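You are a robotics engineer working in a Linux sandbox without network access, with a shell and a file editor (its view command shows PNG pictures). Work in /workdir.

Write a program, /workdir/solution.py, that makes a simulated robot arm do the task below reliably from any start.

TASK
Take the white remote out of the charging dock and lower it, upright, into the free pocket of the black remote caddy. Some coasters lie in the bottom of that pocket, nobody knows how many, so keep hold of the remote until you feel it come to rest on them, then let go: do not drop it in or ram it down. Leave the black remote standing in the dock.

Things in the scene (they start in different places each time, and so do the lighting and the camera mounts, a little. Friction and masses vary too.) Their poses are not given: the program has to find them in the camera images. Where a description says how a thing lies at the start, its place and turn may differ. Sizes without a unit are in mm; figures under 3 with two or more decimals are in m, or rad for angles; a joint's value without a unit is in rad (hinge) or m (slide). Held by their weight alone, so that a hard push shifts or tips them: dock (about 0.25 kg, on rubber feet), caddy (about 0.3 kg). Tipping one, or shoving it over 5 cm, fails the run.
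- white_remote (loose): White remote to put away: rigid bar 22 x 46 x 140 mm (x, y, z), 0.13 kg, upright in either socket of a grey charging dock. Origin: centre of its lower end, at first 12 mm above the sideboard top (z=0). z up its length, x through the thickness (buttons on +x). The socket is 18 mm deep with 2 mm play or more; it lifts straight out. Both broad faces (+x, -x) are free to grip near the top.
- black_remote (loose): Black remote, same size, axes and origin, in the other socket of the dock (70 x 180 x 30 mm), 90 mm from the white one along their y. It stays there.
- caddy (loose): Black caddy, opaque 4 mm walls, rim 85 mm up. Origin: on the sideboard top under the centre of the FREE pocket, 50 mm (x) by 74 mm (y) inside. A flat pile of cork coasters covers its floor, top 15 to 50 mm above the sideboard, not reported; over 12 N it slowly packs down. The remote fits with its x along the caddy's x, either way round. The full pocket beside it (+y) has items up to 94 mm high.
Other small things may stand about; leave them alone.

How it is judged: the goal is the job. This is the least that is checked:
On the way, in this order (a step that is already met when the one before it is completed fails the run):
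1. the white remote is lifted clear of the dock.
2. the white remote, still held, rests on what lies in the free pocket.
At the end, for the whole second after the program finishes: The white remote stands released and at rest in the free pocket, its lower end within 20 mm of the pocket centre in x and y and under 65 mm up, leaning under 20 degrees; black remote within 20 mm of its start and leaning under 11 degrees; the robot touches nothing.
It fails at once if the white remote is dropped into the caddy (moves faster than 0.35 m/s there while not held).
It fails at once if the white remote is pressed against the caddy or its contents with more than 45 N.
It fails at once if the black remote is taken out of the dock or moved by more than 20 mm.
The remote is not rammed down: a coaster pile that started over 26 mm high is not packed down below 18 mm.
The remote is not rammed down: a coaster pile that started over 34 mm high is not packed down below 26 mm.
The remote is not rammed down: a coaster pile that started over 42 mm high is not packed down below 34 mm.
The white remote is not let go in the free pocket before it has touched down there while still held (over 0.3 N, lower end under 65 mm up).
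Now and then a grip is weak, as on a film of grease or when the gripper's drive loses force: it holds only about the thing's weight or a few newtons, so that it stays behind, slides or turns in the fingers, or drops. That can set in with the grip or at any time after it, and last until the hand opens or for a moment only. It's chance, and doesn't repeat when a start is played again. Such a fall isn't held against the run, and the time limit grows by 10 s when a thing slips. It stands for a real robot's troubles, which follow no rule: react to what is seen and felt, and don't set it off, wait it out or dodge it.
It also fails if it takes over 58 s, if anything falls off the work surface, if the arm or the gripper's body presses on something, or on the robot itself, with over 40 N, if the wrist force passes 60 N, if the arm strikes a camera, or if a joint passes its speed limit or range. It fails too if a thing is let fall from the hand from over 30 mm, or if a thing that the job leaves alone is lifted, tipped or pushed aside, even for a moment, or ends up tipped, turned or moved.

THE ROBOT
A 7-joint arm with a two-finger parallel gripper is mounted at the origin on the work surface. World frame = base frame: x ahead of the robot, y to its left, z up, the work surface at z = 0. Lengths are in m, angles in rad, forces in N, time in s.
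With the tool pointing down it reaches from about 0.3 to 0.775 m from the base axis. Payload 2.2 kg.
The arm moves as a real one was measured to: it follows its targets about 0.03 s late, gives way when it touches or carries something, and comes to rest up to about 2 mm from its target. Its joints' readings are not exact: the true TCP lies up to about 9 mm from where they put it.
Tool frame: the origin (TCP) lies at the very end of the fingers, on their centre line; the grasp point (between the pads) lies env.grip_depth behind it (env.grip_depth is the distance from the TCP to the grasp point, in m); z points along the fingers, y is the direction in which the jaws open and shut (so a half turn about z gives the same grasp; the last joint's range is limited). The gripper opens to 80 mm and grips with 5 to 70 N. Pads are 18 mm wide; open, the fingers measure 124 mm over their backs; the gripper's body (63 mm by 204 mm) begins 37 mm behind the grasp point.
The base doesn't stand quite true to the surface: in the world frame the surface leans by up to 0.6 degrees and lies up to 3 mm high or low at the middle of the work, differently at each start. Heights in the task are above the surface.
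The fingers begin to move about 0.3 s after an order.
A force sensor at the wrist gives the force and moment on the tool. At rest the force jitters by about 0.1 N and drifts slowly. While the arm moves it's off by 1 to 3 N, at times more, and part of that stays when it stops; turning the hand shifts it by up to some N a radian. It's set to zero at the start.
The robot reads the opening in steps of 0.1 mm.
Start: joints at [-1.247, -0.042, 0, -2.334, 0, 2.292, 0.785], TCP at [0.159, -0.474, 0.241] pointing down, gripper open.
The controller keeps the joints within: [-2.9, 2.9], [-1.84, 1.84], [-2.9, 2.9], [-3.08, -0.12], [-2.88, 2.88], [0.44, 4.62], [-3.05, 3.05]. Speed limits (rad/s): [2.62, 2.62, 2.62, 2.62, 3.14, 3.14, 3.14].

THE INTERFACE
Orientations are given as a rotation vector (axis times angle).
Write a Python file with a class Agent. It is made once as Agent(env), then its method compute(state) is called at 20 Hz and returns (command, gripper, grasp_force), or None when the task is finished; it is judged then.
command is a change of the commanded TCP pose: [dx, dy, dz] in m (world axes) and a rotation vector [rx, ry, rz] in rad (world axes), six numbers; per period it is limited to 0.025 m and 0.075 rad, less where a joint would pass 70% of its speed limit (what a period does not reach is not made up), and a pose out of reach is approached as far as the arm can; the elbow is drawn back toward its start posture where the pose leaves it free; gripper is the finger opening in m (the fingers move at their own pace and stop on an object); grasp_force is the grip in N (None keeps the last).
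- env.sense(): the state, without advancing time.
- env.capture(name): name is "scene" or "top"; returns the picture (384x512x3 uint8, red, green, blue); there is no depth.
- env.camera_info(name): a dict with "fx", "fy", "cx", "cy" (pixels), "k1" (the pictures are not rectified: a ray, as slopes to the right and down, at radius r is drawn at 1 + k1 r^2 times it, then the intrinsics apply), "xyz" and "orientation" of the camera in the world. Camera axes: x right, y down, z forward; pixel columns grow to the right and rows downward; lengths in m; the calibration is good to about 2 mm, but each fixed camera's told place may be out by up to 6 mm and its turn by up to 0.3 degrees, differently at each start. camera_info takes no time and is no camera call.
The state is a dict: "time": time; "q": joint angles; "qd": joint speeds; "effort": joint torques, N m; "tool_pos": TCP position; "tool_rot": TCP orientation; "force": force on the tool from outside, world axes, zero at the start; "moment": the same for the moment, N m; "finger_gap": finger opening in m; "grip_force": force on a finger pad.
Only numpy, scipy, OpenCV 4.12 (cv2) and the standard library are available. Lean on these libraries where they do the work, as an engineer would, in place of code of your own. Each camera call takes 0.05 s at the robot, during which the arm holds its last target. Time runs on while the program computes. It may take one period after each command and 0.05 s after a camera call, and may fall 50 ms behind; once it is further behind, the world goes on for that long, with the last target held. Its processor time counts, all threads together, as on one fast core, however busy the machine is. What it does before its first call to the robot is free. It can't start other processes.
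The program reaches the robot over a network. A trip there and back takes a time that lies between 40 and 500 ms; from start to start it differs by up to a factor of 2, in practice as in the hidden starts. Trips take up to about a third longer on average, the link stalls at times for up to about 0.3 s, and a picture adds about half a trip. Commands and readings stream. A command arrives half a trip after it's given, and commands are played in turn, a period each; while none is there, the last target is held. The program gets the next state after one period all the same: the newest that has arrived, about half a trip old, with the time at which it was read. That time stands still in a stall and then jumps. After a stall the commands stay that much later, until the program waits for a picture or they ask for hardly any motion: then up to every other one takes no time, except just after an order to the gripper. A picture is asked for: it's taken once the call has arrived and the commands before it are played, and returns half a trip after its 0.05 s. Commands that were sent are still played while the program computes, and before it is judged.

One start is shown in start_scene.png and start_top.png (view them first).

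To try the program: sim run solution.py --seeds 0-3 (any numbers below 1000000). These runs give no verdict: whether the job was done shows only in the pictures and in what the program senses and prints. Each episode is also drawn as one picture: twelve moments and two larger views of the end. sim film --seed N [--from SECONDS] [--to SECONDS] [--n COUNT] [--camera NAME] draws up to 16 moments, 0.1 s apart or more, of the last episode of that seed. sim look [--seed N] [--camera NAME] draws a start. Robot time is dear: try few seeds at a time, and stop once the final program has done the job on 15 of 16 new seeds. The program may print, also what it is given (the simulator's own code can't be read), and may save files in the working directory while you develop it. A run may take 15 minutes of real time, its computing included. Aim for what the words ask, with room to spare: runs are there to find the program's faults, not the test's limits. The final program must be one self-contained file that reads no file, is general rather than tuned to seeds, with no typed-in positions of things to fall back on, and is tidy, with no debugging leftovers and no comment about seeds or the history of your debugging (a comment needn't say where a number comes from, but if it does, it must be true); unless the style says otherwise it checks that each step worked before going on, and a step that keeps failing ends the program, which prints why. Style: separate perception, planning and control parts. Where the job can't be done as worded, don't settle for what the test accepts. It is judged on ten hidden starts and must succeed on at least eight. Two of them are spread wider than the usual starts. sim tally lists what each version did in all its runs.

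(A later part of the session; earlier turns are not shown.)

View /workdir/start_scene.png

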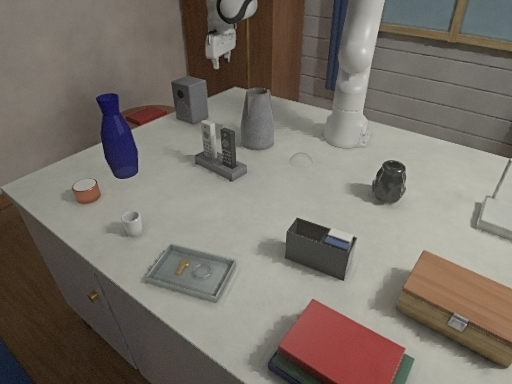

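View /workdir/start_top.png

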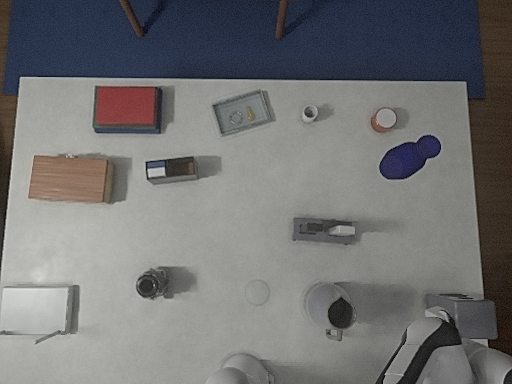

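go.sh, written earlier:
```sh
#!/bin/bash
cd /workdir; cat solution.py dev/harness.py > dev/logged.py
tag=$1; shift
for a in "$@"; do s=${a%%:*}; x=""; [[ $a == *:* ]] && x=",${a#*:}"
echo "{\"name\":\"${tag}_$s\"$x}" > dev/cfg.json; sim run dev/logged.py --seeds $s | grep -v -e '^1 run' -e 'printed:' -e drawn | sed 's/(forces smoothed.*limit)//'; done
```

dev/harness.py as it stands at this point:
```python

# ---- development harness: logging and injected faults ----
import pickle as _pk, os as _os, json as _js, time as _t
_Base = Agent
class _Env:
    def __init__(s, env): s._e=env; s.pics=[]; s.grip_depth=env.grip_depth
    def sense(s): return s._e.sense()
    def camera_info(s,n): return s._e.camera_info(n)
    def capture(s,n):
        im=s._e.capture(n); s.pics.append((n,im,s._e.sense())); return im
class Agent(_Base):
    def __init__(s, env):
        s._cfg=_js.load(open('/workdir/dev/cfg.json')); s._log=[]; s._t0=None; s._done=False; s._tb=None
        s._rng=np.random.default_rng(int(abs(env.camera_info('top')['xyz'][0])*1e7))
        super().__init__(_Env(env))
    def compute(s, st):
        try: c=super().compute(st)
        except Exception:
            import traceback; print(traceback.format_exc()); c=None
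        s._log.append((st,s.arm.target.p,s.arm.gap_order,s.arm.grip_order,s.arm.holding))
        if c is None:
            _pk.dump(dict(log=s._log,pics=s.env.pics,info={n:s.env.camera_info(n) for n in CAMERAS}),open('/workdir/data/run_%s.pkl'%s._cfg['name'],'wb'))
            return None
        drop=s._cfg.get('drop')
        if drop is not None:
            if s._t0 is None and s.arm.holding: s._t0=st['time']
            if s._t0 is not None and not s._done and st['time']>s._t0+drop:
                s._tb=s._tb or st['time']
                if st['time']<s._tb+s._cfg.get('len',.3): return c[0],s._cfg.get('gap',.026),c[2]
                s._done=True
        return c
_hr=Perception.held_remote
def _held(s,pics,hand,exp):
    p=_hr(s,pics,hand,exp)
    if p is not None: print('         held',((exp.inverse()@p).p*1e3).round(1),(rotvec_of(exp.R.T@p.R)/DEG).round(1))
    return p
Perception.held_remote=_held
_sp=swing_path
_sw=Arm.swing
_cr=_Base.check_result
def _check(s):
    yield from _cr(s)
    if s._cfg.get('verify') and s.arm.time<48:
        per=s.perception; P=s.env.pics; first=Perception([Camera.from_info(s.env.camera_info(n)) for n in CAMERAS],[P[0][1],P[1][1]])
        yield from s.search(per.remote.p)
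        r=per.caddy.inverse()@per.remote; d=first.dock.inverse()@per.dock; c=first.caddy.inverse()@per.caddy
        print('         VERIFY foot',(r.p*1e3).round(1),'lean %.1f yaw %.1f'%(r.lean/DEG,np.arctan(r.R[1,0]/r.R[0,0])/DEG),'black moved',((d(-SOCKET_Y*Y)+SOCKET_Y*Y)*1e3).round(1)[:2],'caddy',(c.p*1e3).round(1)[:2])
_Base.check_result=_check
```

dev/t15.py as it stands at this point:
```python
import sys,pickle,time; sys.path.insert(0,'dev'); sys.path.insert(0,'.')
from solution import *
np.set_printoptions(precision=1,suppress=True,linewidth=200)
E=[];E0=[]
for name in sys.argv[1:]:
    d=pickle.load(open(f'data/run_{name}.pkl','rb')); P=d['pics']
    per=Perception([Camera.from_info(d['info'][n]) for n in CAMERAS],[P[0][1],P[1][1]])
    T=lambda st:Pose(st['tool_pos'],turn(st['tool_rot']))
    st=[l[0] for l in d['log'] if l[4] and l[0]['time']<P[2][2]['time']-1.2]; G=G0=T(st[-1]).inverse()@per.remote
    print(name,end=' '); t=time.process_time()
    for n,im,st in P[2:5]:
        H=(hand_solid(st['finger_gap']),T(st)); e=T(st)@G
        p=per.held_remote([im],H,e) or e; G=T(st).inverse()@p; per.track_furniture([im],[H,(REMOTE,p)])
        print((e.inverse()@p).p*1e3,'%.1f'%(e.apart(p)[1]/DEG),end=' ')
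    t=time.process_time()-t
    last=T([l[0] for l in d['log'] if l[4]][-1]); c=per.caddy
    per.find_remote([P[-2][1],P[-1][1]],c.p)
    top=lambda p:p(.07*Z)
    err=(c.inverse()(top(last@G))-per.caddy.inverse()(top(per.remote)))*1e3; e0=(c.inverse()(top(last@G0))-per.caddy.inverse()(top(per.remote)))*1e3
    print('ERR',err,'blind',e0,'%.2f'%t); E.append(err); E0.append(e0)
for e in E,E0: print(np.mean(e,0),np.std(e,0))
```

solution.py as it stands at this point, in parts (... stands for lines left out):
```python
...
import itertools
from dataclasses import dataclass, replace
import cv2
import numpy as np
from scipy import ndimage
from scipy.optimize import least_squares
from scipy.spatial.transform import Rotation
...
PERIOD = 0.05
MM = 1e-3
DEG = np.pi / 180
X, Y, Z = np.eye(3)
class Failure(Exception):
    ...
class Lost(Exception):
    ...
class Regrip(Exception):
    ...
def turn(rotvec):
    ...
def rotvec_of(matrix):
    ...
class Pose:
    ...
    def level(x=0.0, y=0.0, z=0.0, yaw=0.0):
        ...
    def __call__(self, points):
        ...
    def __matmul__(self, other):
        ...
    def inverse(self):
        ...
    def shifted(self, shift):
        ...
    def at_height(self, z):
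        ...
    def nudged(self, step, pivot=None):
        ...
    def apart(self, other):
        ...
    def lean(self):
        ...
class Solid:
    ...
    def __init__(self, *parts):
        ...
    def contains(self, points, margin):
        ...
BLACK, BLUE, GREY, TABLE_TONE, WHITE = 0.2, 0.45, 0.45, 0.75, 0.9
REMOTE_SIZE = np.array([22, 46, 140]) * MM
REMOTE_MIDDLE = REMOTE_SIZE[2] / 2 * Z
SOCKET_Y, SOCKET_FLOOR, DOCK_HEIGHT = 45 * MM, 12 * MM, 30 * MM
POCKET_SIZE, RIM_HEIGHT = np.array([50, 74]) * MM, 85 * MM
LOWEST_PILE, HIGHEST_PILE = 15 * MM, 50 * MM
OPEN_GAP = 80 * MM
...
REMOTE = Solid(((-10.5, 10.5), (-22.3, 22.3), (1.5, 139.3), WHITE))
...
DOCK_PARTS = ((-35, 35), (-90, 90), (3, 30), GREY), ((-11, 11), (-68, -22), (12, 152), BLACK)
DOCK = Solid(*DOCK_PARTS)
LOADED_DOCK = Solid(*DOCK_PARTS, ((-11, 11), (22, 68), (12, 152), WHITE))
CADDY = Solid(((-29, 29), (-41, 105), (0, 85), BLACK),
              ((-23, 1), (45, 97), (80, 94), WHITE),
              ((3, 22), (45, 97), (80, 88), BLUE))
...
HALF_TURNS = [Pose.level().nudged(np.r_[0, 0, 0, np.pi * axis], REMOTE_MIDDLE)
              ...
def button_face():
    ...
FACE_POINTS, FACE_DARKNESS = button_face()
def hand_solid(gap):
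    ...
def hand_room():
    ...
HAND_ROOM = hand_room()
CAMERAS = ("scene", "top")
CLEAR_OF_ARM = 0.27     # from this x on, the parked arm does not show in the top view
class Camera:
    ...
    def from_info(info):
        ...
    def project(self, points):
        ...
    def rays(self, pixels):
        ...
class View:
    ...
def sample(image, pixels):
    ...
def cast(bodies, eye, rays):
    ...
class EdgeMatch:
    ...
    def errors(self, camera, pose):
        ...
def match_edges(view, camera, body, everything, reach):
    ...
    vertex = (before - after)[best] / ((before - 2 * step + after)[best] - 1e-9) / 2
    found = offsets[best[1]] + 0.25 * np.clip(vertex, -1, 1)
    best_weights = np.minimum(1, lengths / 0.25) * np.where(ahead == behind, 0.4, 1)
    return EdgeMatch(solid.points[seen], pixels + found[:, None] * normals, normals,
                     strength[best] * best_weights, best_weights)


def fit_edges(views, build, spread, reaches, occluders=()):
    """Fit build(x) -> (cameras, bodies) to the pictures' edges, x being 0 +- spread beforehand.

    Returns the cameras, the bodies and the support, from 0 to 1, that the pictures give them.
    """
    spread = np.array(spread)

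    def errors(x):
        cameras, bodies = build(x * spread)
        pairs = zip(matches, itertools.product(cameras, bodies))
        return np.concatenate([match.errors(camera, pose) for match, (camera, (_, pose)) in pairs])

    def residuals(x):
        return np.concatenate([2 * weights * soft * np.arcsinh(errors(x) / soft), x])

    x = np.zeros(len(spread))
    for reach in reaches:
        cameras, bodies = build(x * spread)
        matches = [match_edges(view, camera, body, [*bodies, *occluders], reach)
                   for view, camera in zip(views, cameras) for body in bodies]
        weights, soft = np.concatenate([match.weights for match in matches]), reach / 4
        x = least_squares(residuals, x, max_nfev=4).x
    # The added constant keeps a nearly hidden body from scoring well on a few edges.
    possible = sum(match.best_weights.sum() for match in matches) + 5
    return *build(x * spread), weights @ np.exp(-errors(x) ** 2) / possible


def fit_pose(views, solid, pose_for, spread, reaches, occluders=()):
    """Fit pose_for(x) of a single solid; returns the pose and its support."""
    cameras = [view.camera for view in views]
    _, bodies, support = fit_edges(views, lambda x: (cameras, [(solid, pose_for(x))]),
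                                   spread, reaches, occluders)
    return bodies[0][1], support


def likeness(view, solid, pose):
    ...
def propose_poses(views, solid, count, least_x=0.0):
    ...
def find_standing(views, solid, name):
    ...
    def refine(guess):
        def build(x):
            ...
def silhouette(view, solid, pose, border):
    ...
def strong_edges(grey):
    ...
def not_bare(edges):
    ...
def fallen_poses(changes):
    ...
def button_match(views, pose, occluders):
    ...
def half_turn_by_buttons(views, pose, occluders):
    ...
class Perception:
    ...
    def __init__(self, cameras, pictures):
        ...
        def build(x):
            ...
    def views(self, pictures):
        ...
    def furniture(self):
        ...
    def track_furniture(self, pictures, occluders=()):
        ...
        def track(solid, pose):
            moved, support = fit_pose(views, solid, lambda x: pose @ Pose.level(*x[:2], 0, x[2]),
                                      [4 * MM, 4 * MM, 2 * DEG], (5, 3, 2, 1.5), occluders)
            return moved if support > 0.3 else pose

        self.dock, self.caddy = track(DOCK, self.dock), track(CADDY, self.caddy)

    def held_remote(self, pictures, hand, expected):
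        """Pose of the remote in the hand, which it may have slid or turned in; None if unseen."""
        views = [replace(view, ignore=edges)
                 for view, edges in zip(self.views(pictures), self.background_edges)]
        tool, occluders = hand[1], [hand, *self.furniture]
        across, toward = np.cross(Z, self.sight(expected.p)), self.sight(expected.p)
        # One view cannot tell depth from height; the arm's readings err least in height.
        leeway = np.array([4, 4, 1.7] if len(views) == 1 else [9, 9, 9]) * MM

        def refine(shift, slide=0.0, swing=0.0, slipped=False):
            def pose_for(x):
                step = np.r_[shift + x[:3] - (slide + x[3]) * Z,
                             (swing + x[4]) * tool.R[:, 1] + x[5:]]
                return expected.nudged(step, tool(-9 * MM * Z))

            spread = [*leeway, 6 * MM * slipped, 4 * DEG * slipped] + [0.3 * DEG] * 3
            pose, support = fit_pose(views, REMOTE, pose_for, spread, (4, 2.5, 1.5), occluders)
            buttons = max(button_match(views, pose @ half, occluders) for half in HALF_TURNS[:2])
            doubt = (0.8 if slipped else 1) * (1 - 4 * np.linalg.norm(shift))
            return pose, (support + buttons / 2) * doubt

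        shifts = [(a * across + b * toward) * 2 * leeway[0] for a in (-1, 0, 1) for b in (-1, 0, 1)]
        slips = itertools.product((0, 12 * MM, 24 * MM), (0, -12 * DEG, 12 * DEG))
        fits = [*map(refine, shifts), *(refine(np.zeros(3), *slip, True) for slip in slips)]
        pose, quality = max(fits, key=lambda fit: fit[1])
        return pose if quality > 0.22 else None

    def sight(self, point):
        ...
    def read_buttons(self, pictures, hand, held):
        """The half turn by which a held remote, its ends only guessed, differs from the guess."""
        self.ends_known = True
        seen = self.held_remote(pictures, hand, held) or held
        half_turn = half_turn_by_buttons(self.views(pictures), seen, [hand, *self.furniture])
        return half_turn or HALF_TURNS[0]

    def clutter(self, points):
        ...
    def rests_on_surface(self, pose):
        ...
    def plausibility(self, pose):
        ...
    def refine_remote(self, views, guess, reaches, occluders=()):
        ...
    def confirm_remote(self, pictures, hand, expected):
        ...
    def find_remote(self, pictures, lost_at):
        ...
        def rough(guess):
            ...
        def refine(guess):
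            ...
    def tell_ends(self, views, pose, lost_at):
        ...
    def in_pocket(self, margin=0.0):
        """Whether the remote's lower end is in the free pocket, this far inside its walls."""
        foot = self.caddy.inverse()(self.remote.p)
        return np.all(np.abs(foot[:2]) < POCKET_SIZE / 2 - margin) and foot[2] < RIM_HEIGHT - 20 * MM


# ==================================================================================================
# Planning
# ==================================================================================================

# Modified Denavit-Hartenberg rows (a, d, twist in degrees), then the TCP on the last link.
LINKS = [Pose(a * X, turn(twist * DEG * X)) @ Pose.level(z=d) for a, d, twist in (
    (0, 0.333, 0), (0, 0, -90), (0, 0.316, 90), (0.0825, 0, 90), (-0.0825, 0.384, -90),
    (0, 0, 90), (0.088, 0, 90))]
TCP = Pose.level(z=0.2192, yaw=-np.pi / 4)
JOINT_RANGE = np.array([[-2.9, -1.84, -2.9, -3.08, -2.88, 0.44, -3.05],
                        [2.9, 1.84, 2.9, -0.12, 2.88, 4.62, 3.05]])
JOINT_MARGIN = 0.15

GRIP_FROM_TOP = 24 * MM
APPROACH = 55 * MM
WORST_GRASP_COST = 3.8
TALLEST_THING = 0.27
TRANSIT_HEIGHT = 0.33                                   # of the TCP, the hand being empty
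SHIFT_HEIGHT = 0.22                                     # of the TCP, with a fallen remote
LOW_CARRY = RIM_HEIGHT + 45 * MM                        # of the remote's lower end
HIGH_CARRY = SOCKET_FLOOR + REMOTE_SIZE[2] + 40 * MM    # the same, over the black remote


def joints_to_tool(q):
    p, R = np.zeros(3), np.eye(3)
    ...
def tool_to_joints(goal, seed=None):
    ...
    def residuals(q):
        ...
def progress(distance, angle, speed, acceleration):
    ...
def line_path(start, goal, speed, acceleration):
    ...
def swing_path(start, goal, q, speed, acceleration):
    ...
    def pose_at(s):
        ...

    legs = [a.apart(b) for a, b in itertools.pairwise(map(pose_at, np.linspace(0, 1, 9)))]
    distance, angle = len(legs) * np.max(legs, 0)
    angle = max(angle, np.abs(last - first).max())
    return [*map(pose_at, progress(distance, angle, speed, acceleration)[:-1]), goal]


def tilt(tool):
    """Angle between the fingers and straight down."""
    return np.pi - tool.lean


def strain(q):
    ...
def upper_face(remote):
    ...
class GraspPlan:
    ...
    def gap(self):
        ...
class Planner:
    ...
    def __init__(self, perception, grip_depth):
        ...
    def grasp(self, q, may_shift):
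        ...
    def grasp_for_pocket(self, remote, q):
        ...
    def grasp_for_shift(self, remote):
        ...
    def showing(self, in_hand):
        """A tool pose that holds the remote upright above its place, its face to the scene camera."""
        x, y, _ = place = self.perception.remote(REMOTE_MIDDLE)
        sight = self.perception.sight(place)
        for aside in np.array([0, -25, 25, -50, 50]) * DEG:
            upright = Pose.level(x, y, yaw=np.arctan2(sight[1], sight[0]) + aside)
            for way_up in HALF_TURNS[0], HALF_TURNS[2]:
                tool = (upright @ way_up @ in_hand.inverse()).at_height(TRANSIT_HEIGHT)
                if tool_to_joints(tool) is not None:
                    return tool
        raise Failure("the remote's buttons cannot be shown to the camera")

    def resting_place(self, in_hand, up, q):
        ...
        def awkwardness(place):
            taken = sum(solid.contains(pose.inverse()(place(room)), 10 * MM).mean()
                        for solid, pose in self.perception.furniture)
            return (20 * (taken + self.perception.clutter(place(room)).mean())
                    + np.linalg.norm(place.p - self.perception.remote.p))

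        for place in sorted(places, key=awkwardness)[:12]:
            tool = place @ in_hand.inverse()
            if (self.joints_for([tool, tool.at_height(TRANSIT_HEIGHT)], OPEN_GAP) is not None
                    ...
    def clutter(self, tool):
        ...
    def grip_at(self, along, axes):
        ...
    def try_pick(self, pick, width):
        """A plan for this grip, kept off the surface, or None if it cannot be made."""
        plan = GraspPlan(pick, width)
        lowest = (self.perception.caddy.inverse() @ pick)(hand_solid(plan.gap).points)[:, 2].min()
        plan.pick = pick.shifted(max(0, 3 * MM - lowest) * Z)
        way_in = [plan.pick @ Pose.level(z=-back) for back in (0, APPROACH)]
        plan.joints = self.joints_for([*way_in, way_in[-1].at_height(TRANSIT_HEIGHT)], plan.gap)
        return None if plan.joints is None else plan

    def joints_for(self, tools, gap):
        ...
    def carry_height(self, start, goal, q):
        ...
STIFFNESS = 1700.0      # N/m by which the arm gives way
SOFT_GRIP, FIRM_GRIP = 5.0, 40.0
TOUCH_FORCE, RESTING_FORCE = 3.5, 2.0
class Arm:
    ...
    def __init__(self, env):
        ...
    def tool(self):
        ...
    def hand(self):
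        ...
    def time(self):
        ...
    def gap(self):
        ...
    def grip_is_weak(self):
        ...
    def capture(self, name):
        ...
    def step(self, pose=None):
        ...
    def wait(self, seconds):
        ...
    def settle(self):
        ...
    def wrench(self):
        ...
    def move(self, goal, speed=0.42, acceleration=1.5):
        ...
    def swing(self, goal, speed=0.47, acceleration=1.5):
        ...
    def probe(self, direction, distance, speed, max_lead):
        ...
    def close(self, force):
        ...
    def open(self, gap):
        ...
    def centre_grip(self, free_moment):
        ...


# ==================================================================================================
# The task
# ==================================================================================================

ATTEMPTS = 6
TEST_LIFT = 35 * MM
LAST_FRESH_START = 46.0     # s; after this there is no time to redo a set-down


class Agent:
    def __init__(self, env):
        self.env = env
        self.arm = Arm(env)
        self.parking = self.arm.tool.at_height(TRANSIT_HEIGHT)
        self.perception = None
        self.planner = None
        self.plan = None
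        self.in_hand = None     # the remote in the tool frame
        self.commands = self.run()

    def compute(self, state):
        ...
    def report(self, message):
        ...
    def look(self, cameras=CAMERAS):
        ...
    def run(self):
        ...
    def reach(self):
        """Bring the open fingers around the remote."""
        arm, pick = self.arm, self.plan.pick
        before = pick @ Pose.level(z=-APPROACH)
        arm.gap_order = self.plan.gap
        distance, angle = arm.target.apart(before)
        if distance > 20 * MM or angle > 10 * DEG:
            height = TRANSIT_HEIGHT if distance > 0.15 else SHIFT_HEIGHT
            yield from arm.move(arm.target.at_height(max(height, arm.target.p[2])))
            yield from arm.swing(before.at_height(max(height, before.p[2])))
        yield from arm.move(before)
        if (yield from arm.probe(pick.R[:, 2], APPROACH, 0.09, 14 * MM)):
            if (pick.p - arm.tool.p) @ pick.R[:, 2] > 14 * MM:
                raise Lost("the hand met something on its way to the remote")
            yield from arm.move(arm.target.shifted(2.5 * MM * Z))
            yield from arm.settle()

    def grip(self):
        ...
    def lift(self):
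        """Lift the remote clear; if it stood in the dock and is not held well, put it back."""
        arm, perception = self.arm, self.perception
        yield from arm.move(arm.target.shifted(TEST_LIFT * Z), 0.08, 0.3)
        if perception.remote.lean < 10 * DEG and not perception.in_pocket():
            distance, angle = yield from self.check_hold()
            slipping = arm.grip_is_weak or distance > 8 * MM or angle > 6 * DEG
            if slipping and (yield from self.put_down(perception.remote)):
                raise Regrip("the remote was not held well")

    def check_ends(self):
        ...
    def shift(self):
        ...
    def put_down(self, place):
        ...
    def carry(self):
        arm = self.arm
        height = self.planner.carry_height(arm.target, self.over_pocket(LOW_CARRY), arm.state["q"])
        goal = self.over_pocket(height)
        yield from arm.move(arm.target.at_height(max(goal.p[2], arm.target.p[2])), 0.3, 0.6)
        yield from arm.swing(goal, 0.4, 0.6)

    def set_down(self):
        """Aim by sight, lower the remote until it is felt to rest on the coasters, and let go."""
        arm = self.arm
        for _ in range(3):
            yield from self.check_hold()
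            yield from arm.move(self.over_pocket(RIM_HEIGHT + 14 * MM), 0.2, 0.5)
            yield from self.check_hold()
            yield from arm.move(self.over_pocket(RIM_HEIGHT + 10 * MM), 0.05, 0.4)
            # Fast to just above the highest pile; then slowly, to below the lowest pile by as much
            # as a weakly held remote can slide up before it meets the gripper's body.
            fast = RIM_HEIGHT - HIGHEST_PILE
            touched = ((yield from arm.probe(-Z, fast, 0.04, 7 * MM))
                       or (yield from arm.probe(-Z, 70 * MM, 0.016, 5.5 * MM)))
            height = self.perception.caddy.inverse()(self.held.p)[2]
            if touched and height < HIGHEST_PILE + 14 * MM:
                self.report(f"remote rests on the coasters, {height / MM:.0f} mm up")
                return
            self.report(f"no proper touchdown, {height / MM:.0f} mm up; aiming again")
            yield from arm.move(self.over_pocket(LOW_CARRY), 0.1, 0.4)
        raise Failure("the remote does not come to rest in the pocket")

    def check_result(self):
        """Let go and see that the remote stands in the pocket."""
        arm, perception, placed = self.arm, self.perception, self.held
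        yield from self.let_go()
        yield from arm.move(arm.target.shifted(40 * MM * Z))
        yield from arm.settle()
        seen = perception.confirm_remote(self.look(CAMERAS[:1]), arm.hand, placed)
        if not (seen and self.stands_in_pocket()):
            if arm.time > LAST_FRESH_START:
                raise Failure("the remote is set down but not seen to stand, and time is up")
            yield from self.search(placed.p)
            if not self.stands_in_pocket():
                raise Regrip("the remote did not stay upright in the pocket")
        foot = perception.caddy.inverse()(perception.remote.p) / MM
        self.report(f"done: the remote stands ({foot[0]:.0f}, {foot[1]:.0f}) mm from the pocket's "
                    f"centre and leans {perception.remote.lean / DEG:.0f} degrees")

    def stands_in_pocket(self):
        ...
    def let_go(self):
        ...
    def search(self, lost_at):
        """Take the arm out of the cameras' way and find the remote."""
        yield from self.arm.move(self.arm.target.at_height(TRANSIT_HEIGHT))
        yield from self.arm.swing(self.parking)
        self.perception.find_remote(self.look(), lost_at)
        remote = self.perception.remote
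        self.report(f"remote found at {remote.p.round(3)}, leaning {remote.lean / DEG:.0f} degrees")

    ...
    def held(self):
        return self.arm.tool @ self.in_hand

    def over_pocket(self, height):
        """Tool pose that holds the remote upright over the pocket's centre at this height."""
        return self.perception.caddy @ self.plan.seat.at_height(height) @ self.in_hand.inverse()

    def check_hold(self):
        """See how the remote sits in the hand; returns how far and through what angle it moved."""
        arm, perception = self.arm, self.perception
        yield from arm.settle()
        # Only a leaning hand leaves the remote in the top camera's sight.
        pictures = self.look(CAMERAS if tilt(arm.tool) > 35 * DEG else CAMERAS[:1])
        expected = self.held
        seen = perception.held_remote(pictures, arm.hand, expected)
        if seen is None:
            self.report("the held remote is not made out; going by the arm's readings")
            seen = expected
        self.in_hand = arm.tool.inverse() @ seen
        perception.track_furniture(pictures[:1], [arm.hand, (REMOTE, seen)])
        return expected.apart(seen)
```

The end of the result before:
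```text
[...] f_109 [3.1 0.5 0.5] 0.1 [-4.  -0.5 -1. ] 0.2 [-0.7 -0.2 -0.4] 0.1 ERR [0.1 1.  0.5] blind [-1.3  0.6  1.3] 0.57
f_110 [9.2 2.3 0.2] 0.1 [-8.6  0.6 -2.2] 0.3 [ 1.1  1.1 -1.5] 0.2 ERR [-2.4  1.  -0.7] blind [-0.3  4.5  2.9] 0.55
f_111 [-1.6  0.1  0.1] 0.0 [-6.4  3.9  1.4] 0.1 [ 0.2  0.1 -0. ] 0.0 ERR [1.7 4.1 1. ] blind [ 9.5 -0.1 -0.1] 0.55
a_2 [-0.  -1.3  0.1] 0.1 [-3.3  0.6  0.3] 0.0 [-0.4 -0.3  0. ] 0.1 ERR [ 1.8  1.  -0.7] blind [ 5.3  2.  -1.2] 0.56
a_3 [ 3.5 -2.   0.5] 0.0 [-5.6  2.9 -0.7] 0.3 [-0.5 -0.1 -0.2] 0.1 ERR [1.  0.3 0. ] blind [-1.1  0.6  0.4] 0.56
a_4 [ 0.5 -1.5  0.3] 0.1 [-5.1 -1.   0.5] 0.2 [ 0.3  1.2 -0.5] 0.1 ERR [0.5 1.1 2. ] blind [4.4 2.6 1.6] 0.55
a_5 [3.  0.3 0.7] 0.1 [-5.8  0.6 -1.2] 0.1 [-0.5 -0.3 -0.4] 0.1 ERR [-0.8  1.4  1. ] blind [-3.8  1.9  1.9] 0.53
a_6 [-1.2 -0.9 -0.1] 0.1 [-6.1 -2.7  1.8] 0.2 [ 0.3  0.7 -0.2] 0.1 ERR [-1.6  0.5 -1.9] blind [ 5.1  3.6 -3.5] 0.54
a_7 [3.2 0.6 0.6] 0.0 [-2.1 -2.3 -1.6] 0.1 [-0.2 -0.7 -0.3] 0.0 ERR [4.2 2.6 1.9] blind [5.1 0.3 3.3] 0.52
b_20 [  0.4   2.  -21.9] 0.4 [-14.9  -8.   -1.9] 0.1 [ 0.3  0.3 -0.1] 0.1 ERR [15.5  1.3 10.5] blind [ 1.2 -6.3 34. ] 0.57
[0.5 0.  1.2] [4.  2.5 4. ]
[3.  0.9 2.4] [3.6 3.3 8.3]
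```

```bash
cd /workdir; python3 - <<'E'
p='solution.py'; s=open(p).read()
def rep(a,b):
    global s
    assert s.count(a)==1,(s.count(a),a); s=s.replace(a,b)
def between(a,b,new):
    global s
    i=s.index(a); j=s.index(b,i); s=s[:i]+new+s[j:]
between("    def held_remote","    def sight",'''    def held_remote(self, pictures, hand, expected, leeway):
        """Pose of the remote in the hand, or None if it is not made out.

        It may be off by about the leeway, through the arm's readings, or have slid or turned. One
        view cannot tell nearer from lower, so a large step that way is put down to sliding.
        """
        views = [replace(view, ignore=edges)
                 for view, edges in zip(self.views(pictures), self.background_edges)]
        tool, occluders, one_view = hand[1], [hand, *self.furniture], len(views) == 1
        toward = self.sight(expected.p)
        axes = np.array([np.cross(Z, toward), toward, Z])

        def refine(start, swing, slipped):
            def pose_for(x):
                step = np.r_[(start + x[:3]) @ axes, (swing + x[3]) * tool.R[:, 1] + x[4:]]
                return expected.nudged(step, tool(-9 * MM * Z))

            shifts = [1, 0.3, 2] if slipped else [1, 1, 0.4 if one_view else 1]
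            spread = [*np.multiply(shifts, leeway), 4 * DEG * slipped] + [0.3 * DEG] * 3
            pose, support = fit_pose(views, REMOTE, pose_for, spread, (4, 2.5, 1.5), occluders)
            buttons = max(button_match(views, pose @ half, occluders) for half in HALF_TURNS[:2])
            depth = (pose.p - expected.p) @ toward
            belief = 0.8 if slipped else np.exp(-0.5 * one_view * (depth / (3.5 * leeway)) ** 2)
            return pose, (support + buttons / 2) * belief

        fits = [refine(2 * leeway * np.array([across, nearer, 0]), 0, False)
                for across in (0, -1, 1) for nearer in (0, -1, 1)]
        fits += [refine(-slide * MM * Z, swing * DEG, True)
                 for slide in (0, 8, 16, 24, 32) for swing in (0, -12, 12)]
        pose, quality = max(fits, key=lambda fit: fit[1])
        return pose if quality > 0.22 else None

''')
rep("self.held_remote(pictures, hand, held) or held","self.held_remote(pictures, hand, held, 9 * MM) or held")
rep("distance, angle = yield from self.check_hold()","distance, angle = yield from self.check_hold(2 * MM)")
between("            yield from self.check_hold()\n            yield from arm.move(self.over_pocket(RIM_HEIGHT + 14","            yield from arm.move(self.over_pocket(RIM_HEIGHT + 10",'''            yield from self.check_hold(4 * MM if tilt(arm.target) < LEANING else 9 * MM)
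            yield from arm.move(self.over_pocket(RIM_HEIGHT + 14 * MM), 0.2, 0.5)
            yield from self.check_hold(2 * MM)
''')
rep("def check_hold(self):","def check_hold(self, leeway):")
rep("held_remote(pictures, arm.hand, expected)","held_remote(pictures, arm.hand, expected, leeway)")
rep("        # Only a leaning hand leaves the remote in the top camera's sight.\n","")
rep("tilt(arm.tool) > 35 * DEG","tilt(arm.tool) > LEANING")
rep("TEST_LIFT = 35 * MM\n","TEST_LIFT = 35 * MM\nLEANING = 25 * DEG          # a hand that leans more leaves the remote in the top camera's sight\n")
open(p,'w').write(s)
s=open('dev/harness.py').read().replace("def _held(s,pics,hand,exp):\n    p=_hr(s,pics,hand,exp)","def _held(s,pics,hand,exp,l):\n    p=_hr(s,pics,hand,exp,l)"); open('dev/harness.py','w').write(s)
s=open('dev/t15.py').read().replace("for n,im,st in P[2:5]:","for (n,im,st),l in zip(P[2:5],(.002,.004,.002)):").replace("[im],H,e)","[im],H,e,l)"); open('dev/t15.py','w').write(s)
E
OMP_NUM_THREADS=1 python3 dev/t15.py f_{100..111} a_{2..7} b_20
```

```text
f_100 [-2.1  1.8  0.1] 0.1 [  1.7 -14.5   3.7] 0.2 [-0.  -0.6  0.1] 0.0 ERR [ 3.3 -4.5 16.6] blind [ 3.7  8.9 14.2] 0.65
f_101 [-1.  -0.6  0.3] 0.1 [ 2.1  0.6 -0.5] 0.1 [-0.2  0.1  0. ] 0.1 ERR [0.4 0.9 1.4] blind [-0.4  0.8  1.5] 0.63
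f_102 [-0.8 -0.6  0.2] 0.0 [-0.4  1.7  1.5] 0.2 [-0.2  0.2 -0.1] 0.1 ERR [3.6 1.2 1.4] blind [ 4.7  0.1 -0.2] 0.65
f_103 [ 2.4 -0.6  0.5] 0.1 [-1.1  5.6 -1.8] 0.2 [-0.2  0.6  0. ] 0.0 ERR [-1.6  0.4 -1.3] blind [-0.4  5.7  0.1] 0.66
f_104 [ 1.4 -0.7  0.1] 0.1 [ 4.2 -1.1  2.8] 0.1 [0.3 0.2 0.1] 0.0 ERR [ 0.   1.5 -0.8] blind [ 5.9 -0.1 -3.8] 0.68
f_105 [-0.6 -1.   0.1] 0.1 [-2.1  2.1  2.5] 0.2 [-1.3  0.2  0.1] 0.2 ERR [1.9 0.4 1.7] blind [ 5.4 -0.7 -1. ] 0.66
f_106 [-1.1 -1.   0.3] 0.1 [-0.7  0.7 -0.3] 0.1 [ 0.1 -0.3  0. ] 0.1 ERR [-2.7 -2.6 -1.8] blind [-1.  -2.  -1.7] 0.66
f_107 [0.8 0.  0.1] 0.1 [ 0.7 -4.6  2. ] 0.1 [ 0.3 -0.1  0. ] 0.1 ERR [4.9 3.3 0.7] blind [ 6.5 -1.1 -1.3] 0.65
f_108 [4.6 0.5 0. ] 0.0 [ 4.7 -2.1  0.9] 0.1 [0.4 0.1 0.1] 0.1 ERR [-1.4 -1.9 -2.1] blind [ 8.2 -3.3 -3.1] 0.68
f_109 [ 2.8 -0.3  0.3] 0.1 [-1.9  1.6 -2. ] 0.2 [-0.3  0.1 -0.8] 0.2 ERR [-2.4 -0.4 -1.1] blind [-1.3  0.6  1.3] 0.67
f_110 [ 2.7 -2.5  0.2] 0.1 [-2.5  5.4 -2. ] 0.3 [ 0.9  1.1 -0.5] 0.2 ERR [-1.8  1.   0.5] blind [-0.3  4.5  2.9] 0.67
f_111 [-0.9  0.3  0.1] 0.0 [-1.7  5.7  2.5] 0.1 [-0.1 -0.2  0.1] 0.0 ERR [6.9 5.9 2.1] blind [ 9.5 -0.1 -0.1] 0.70
a_2 [ 0.2 -1.2  0.1] 0.2 [-3.5  0.7  0.3] 0.0 [-0.9  0.3 -0. ] 0.0 ERR [ 1.3  1.6 -0.8] blind [ 5.3  2.  -1.2] 0.70
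a_3 [ 2.9 -2.2  0.3] 0.1 [-3.2  5.1 -1.7] 0.4 [-0.4  0.3 -0. ] 0.1 ERR [-0.8 -2.2 -1.2] blind [-1.1  0.6  0.4] 0.71
a_4 [ 0.5 -1.4  0.2] 0.1 [-3.6  2.2  1.6] 0.2 [-0.3 -0.  -0. ] 0.1 ERR [1.5 3.3 3.3] blind [4.3 2.5 1.6] 0.75
a_5 [ 1.5 -1.3  1. ] 0.2 [-5.4  1.2 -0.8] 0.1 [-0.7  0.  -0.1] 0.1 ERR [0.8 2.1 2. ] blind [-3.8  1.9  1.9] 0.72
a_6 [-0.6 -0.9  0.1] 0.0 [-4.2  0.   3. ] 0.2 [-0.1 -0.2  0.1] 0.1 ERR [ 0.5  2.5 -0.3] blind [ 5.1  3.6 -3.5] 0.71
a_7 [3.3 0.4 0.4] 0.1 [ 0.7 -2.  -2.7] 0.1 [-0.3 -0.1 -0.9] 0.2 ERR [1.  2.  0.1] blind [5.1 0.3 3.3] 0.65
b_20 [ -0.3   1.3 -22.7] 0.6 [  1.4   0.6 -13.1] 3.6 [0.8 1.  0. ] 0.1 ERR [-0.4 -2.1 -1.6] blind [ 1.2 -6.3 34. ] 0.67
[0.8 0.6 1. ] [2.5 2.4 4. ]
[3.  0.9 2.4] [3.6 3.3 8.3]
```

```bash
cd /workdir; python3 - <<'E'
p='solution.py'; s=open(p).read()
def rep(a,b):
    global s
    assert s.count(a)==1,(s.count(a),a); s=s.replace(a,b)
rep("def fit_edges(views, build, spread, reaches, occluders=()):","def fit_edges(views, build, spread, reaches, occluders=(), start=()):")
rep('''    Returns the cameras, the bodies and the support''','''    The search begins with x's first entries at `start`, in units of their spread.
    Returns the cameras, the bodies and the support''')
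rep("    x = np.zeros(len(spread))\n","    x = np.r_[start, np.zeros(len(spread) - len(start))]\n")
rep("def fit_pose(views, solid, pose_for, spread, reaches, occluders=()):","def fit_pose(views, solid, pose_for, spread, reaches, occluders=(), start=()):")
rep("spread, reaches, occluders)\n    return bodies","spread, reaches, occluders, start)\n    return bodies")
rep("def refine(start, swing, slipped):","def refine(start=(), slide=0.0, swing=0.0, slipped=False):")
rep("(start + x[:3]) @ axes,","x[:3] @ axes - slide * Z,")
rep("(4, 2.5, 1.5), occluders)\n            buttons","(4, 2.5, 1.5), occluders,\n                                     start)\n            buttons")
rep('''        fits = [refine(2 * leeway * np.array([across, nearer, 0]), 0, False)
                for across in (0, -1, 1) for nearer in (0, -1, 1)]
        fits += [refine(-slide * MM * Z, swing * DEG, True)
''','''        fits = [refine(start) for start in itertools.product((0, -2, 2), repeat=2)]
        fits += [refine((), slide * MM, swing * DEG, True)
''')
rep("belief = 0.8 if slipped else np.exp(-0.5 * one_view * (depth / (3.5 * leeway)) ** 2)","belief = 0.75 if slipped else np.exp(-0.5 * one_view * (depth / (4 * leeway)) ** 2)")
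open(p,'w').write(s)
E
OMP_NUM_THREADS=1 python3 dev/t15.py f_{100..111} a_{2..7} b_20
```

```text
f_100 [-2.   1.9  0.1] 0.1 [ -0.6 -16.1   2.4] 0.2 [ 0.2 -0.4  0. ] 0.0 ERR [ 1.2 -5.7 15.1] blind [ 3.7  8.9 14.2] 0.68
f_101 [-0.6 -0.7  0.3] 0.1 [ 1.7  1.  -0.5] 0.1 [-0.3  0.1  0.1] 0.0 ERR [0.4 1.2 1.4] blind [-0.4  0.8  1.5] 0.66
f_102 [-0.8 -0.6  0.2] 0.0 [-2.6 -0.   0.2] 0.2 [-0.   0.4 -0.1] 0.1 ERR [ 1.5 -0.4  0.1] blind [ 4.7  0.1 -0.2] 0.68
f_103 [ 2.4 -0.6  0.5] 0.1 [-3.5  4.6 -0.5] 0.3 [0.2 0.6 0.1] 0.1 ERR [0.5 1.4 0.1] blind [-0.4  5.7  0.1] 0.66
f_104 [ 1.3 -0.5  0.1] 0.0 [6.6 1.4 1.5] 0.1 [0.2 0.3 0.1] 0.1 ERR [-2.1 -1.4 -2.1] blind [ 5.9 -0.1 -3.8] 0.71
f_105 [-0.8 -1.1  0.2] 0.1 [-4.3 -0.4  1. ] 0.1 [-0.8  0.6 -0. ] 0.1 ERR [-0.2 -1.8  0.3] blind [ 5.4 -0.7 -0.9] 0.69
f_106 [-1.  -1.1  0.3] 0.1 [-0.8  1.  -0.2] 0.1 [-0.3 -0.   0. ] 0.1 ERR [-3.  -2.2 -1.7] blind [-1.  -2.  -1.7] 0.69
f_107 [0.8 0.2 0.1] 0.0 [ 4.9 -3.3  0.9] 0.2 [ 0.2 -0.2  0. ] 0.1 ERR [ 0.8  1.7 -0.4] blind [ 6.5 -1.1 -1.3] 0.70
f_108 [ 1.5 -1.5  0.1] 0.0 [ 6.4 -1.3  1.5] 0.1 [ 0.5 -0.1  0.1] 0.0 ERR [-0.2  0.  -1.5] blind [ 8.2 -3.  -3.2] 0.71
f_109 [ 2.2 -0.   0.3] 0.1 [-3.2  0.  -0.7] 0.2 [-0.8 -0.2 -0.2] 0.1 ERR [0.2 1.1 0.7] blind [-1.3  0.6  1.3] 0.69
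f_110 [ 2.2 -1.9  0.2] 0.0 [-4.   3.8 -0.7] 0.3 [-0.7  0.7 -0.1] 0.1 ERR [2.  2.4 2.3] blind [-0.3  4.5  2.9] 0.72
f_111 [-1.   0.3  0.1] 0.0 [-6.6  3.7  1.4] 0.1 [-0.   0.2  0. ] 0.0 ERR [1.9 4.1 1.2] blind [ 9.5 -0.1 -0.1] 0.73
a_2 [ 0.1 -1.1  0.1] 0.1 [-3.2  0.6  0.3] 0.0 [-0.4  0.   0. ] 0.1 ERR [ 2.   1.6 -0.8] blind [ 5.3  2.2 -1.2] 0.73
a_3 [ 2.8 -2.2  0.3] 0.1 [-5.   2.9 -0.5] 0.3 [-0.5  0.  -0.1] 0.2 ERR [1.2 0.3 0.1] blind [-1.1  0.6  0.4] 0.75
a_4 [ 0.5 -1.5  0.2] 0.1 [-5.1 -1.1  0.5] 0.2 [ 0.2  1.  -0.2] 0.1 ERR [0.3 0.8 2.1] blind [4.3 2.5 1.6] 0.74
a_5 [2.8 0.1 0.5] 0.1 [-5.8  0.6 -1.1] 0.1 [-0.3 -0.2 -0.1] 0.1 ERR [-0.7  1.5  1.2] blind [-3.8  1.9  1.9] 0.72
a_6 [-0.5 -0.9  0.1] 0.1 [-6.7 -2.5  1.7] 0.2 [ 0.3  0.6 -0.1] 0.1 ERR [-1.5  0.5 -1.8] blind [ 5.1  3.6 -3.5] 0.75
a_7 [3.1 0.4 0.4] 0.0 [-2.  -2.1 -1.4] 0.1 [-0.4 -0.6 -0.1] 0.0 ERR [4.4 2.5 2.1] blind [5.1 0.3 3.3] 0.75
b_20 [ -0.3   1.3 -22.7] 0.6 [  1.4   0.6 -13.1] 3.6 [0.7 1.  0. ] 0.1 ERR [-0.4 -2.1 -1.6] blind [ 1.2 -6.3 34. ] 0.76
[0.4 0.3 0.9] [1.6 2.2 3.6]
[3.  1.  2.4] [3.6 3.2 8.3]
```

```bash
cd /workdir; python3 - <<'E'
p='solution.py'; s=open(p).read()
def rep(a,b,n=1):
    global s
    assert s.count(a)==n,(s.count(a),a); s=s.replace(a,b)
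def between(a,b,new):
    global s
    i=s.index(a); j=s.index(b,i); s=s[:i]+new+s[j:]
rep("JOINT_MARGIN = 0.15","JOINT_MARGIN = np.array([0.15, 0.1, 0.15, 0.04, 0.15, 0.1, 0.2])")
rep('''def tilt(tool):''','''def overhead(tool, height=TRANSIT_HEIGHT):
    """The tool raised to a height, and drawn in where the arm would not reach that far."""
    radius = np.linalg.norm(tool.p[:2])
    return Pose(np.r_[tool.p[:2] * min(1, TRANSIT_RADIUS / radius), max(height, tool.p[2])], tool.R)


def tilt(tool):''')
rep("SHIFT_HEIGHT = 0.22  ","TRANSIT_RADIUS = 0.71\nSHIFT_HEIGHT = 0.22  ")
rep("way_in[-1].at_height(TRANSIT_HEIGHT)","overhead(way_in[-1])")
rep("[tool, tool.at_height(TRANSIT_HEIGHT)]","[tool, overhead(tool)]")
rep("arm.move(arm.target.at_height(max(height, arm.target.p[2])))","arm.move(overhead(arm.target, height))")
rep("arm.swing(before.at_height(max(height, before.p[2])))","arm.swing(overhead(before, height))")
rep("self.arm.move(self.arm.target.at_height(TRANSIT_HEIGHT))","self.arm.move(overhead(self.arm.target))")
rep("self.arm.tool.at_height(TRANSIT_HEIGHT)","overhead(self.arm.tool)")
rep("(upright @ way_up @ in_hand.inverse()).at_height(TRANSIT_HEIGHT)","overhead(upright @ way_up @ in_hand.inverse())")
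between("    def set_down","    def check_result",'''    def set_down(self):
        """Aim by sight and lower the remote until it is felt to rest on the coasters."""
        arm, perception, height = self.arm, self.perception, 0.0
        for _ in range(3):
            slid, _ = yield from self.check_hold(9 * MM if tilt(arm.tool) > LEANING else 4 * MM)
            if slid < 6 * MM and abs(height - RIM_HEIGHT) < 20 * MM:
                # It met the rim, whose known height settles the depth that the camera cannot tell.
                ray = self.held.p - perception.cameras[0].pose.p
                self.in_hand = arm.tool.inverse() @ self.held.shifted(
                    ray / ray[2] * (RIM_HEIGHT - height))
            yield from arm.move(self.over_pocket(RIM_HEIGHT + 14 * MM), 0.2, 0.5)
            yield from self.check_hold(2 * MM)
            yield from arm.move(self.over_pocket(RIM_HEIGHT + 10 * MM), 0.05, 0.4)
            # Briskly to 10 mm above the highest pile; then slowly, to below the lowest pile by as
            # much as a weakly held remote can slide up before it meets the gripper's body.
            touched = ((yield from arm.probe(-Z, RIM_HEIGHT - HIGHEST_PILE, 0.04, 7 * MM))
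                       or (yield from arm.probe(-Z, 70 * MM, 0.016, 5.5 * MM)))
            height = perception.caddy.inverse()(self.held.p)[2]
            if touched and height < HIGHEST_PILE + 12 * MM:
                self.report(f"remote rests on the coasters, {height / MM:.0f} mm up")
                return
            self.report(f"no proper touchdown, {height / MM:.0f} mm up; aiming again")
            yield from arm.move(self.over_pocket(LOW_CARRY), 0.1, 0.4)
        raise Failure("the remote does not come to rest in the pocket")

''')
open(p,'w').write(s)
E
cat >> dev/harness.py <<'E'
_sd=_Base.set_down
def _set(s):
    b=s._cfg.get('ray')
    if b:
        ray=s.held.p-s.perception.cameras[0].pose.p; ray/=np.linalg.norm(ray[:2])
        s.in_hand=s.arm.tool.inverse()@s.held.shifted(ray*b*MM)
    yield from _sd(s)
_Base.set_down=_set
E
dev/go.sh g '120:"drop":0.75,"len":0.25,"gap":0.024' '121:"drop":0.4,"len":1.2' '122:"ray":24,"verify":1' '123:"ray":-24,"verify":1' '124:"drop":8.3' '125:"drop":0.9,"len":0.2,"gap":0.024'
```

```text
seed 120: ran (31.8 s, 1.78 s of it while the program computed)
  peaks : {'wrist_N': 26.72, 'joint_speed': 0.37}
      9.6 s  remote gripped
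             held [-2.4 -4.   0.2] [-0.1  0.1  0. ]
             held [  2.5  -0.4 -33.5] [ 0.6 -0.1 -0.1]
             held [-0.9 -1.   0.4] [-0.  0. -0.]
     28.0 s  remote rests on the coasters, 17 mm up
     30.5 s  done: the remote stands (2, -0) mm from the pocket's centre and leans 1 degrees
seed 121: ran (36.41 s, 2.09 s of it while the program computed)
  peaks : {'wrist_N': 6.96, 'joint_speed': 0.32}
      9.5 s  remote gripped
             held [ -0.2   0.3 -31.7] [-0.4 -0.  -0. ]
     12.2 s  the remote was not held well; gripping it again
     18.7 s  remote gripped
             held [-2.2  0.8  0.3] [-0.   0.1 -0. ]
             held [-2.5 -5.2  2. ] [-0.1 -0.1  0. ]
             held [-1.6  1.5 -0. ] [-0.1 -0.1  0. ]
     32.6 s  remote rests on the coasters, 23 mm up
     35.1 s  done: the remote stands (2, -1) mm from the pocket's centre and leans 1 degrees
seed 122: ran (43.2 s, 4.3 s of it while the program computed)
  peaks : {'wrist_N': 7.13, 'joint_speed': 0.36}
     10.7 s  the fingers hold the remote with only 10 N; gripping it again
     16.5 s  remote gripped
             held [-1.5 -0.2  0.2] [-0.  0. -0.]
             held [-0.9 -0.6  0.2] [-0. -0. -0.]
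             held [-0.5  0.3  0. ] [ 0.  0. -0.]
     25.1 s  no proper touchdown, 74 mm up; aiming again
             held [ 0.1  0.1 -0. ] [-0. -0. -0.]
             held [-0.6  0.2 -0. ] [ 0.  0. -0.]
     34.0 s  remote rests on the coasters, 35 mm up
     36.5 s  done: the remote stands (0, 1) mm from the pocket's centre and leans 1 degrees
     40.8 s  remote found at [ 0.456 -0.153  0.034], leaning 1 degrees
             VERIFY foot [ 3.6 -0.2 35.4] lean 1.5 yaw -2.7 black moved [-0.3  0. ] caddy [ 0.1 -6.8]
seed 123: ran (41.18 s, 5.43 s of it while the program computed)
  peaks : {'wrist_N': 27.57, 'joint_speed': 0.38}
      8.6 s  remote gripped
             held [-1.6  1.9 -0.4] [ 0.1  0.  -0.1]
             held [ 1.  -0.3 -0.2] [ 0.  0. -0.]
             held [-0.3  0.5 -0. ] [ 0.  0. -0.]
     18.9 s  no proper touchdown, 104 mm up; aiming again
             held [-0.4  0.1 -0. ] [ 0.  0. -0.]
             held [-0.1  0.7 -0.1] [ 0.  0. -0.]
     29.7 s  remote rests on the coasters, 23 mm up
     36.2 s  remote found at [0.434 0.154 0.025], leaning 1 degrees
     36.2 s  done: the remote stands (4, 1) mm from the pocket's centre and leans 1 degrees
     38.7 s  remote found at [0.434 0.154 0.025], leaning 1 degrees
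             VERIFY foot [ 4.6  1.2 24.6] lean 0.8 yaw 1.5 black moved [ 0.2 -0.1] caddy [ 0.2 -2.2]
seed 124: ran (26.96 s, 2.98 s of it while the program computed)
  peaks : {'wrist_N': 4.28, 'joint_speed': 0.38}
      8.9 s  remote gripped
             held [-0.9 -0.5  0.2] [ 0.1  0.1 -0. ]
             held [ 3.4 -0.5 -0.7] [ 0. -0. -0.]
             held [-0.   0.8 -0. ] [ 0. -0. -0.]
     18.3 s  remote rests on the coasters, 54 mm up
     24.5 s  remote found at [0.481 0.229 0.039], leaning 1 degrees
     24.5 s  done: the remote stands (-1, -3) mm from the pocket's centre and leans 1 degrees
seed 125: ran (36.36 s, 2.36 s of it while the program computed)
  peaks : {'wrist_N': 27.35, 'joint_speed': 0.44}
      9.3 s  remote gripped
             held [ 1.7  2.6 -0.5] [0.1 0.1 0. ]
             held [ -0.7   9.4 -24.4] [4.3 0.  0. ]
             held [-0.2 -0.6  0.1] [ 0.1  0.  -0. ]
     21.7 s  no proper touchdown, 92 mm up; aiming again
             held [-1.9 -0.9  0.3] [ 0.   0.1 -0. ]
             held [-0.4 -0.1  0.1] [ 0.  0. -0.]
     32.5 s  remote rests on the coasters, 16 mm up
     35.0 s  done: the remote stands (-3, 2) mm from the pocket's centre and leans 0 degrees
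```

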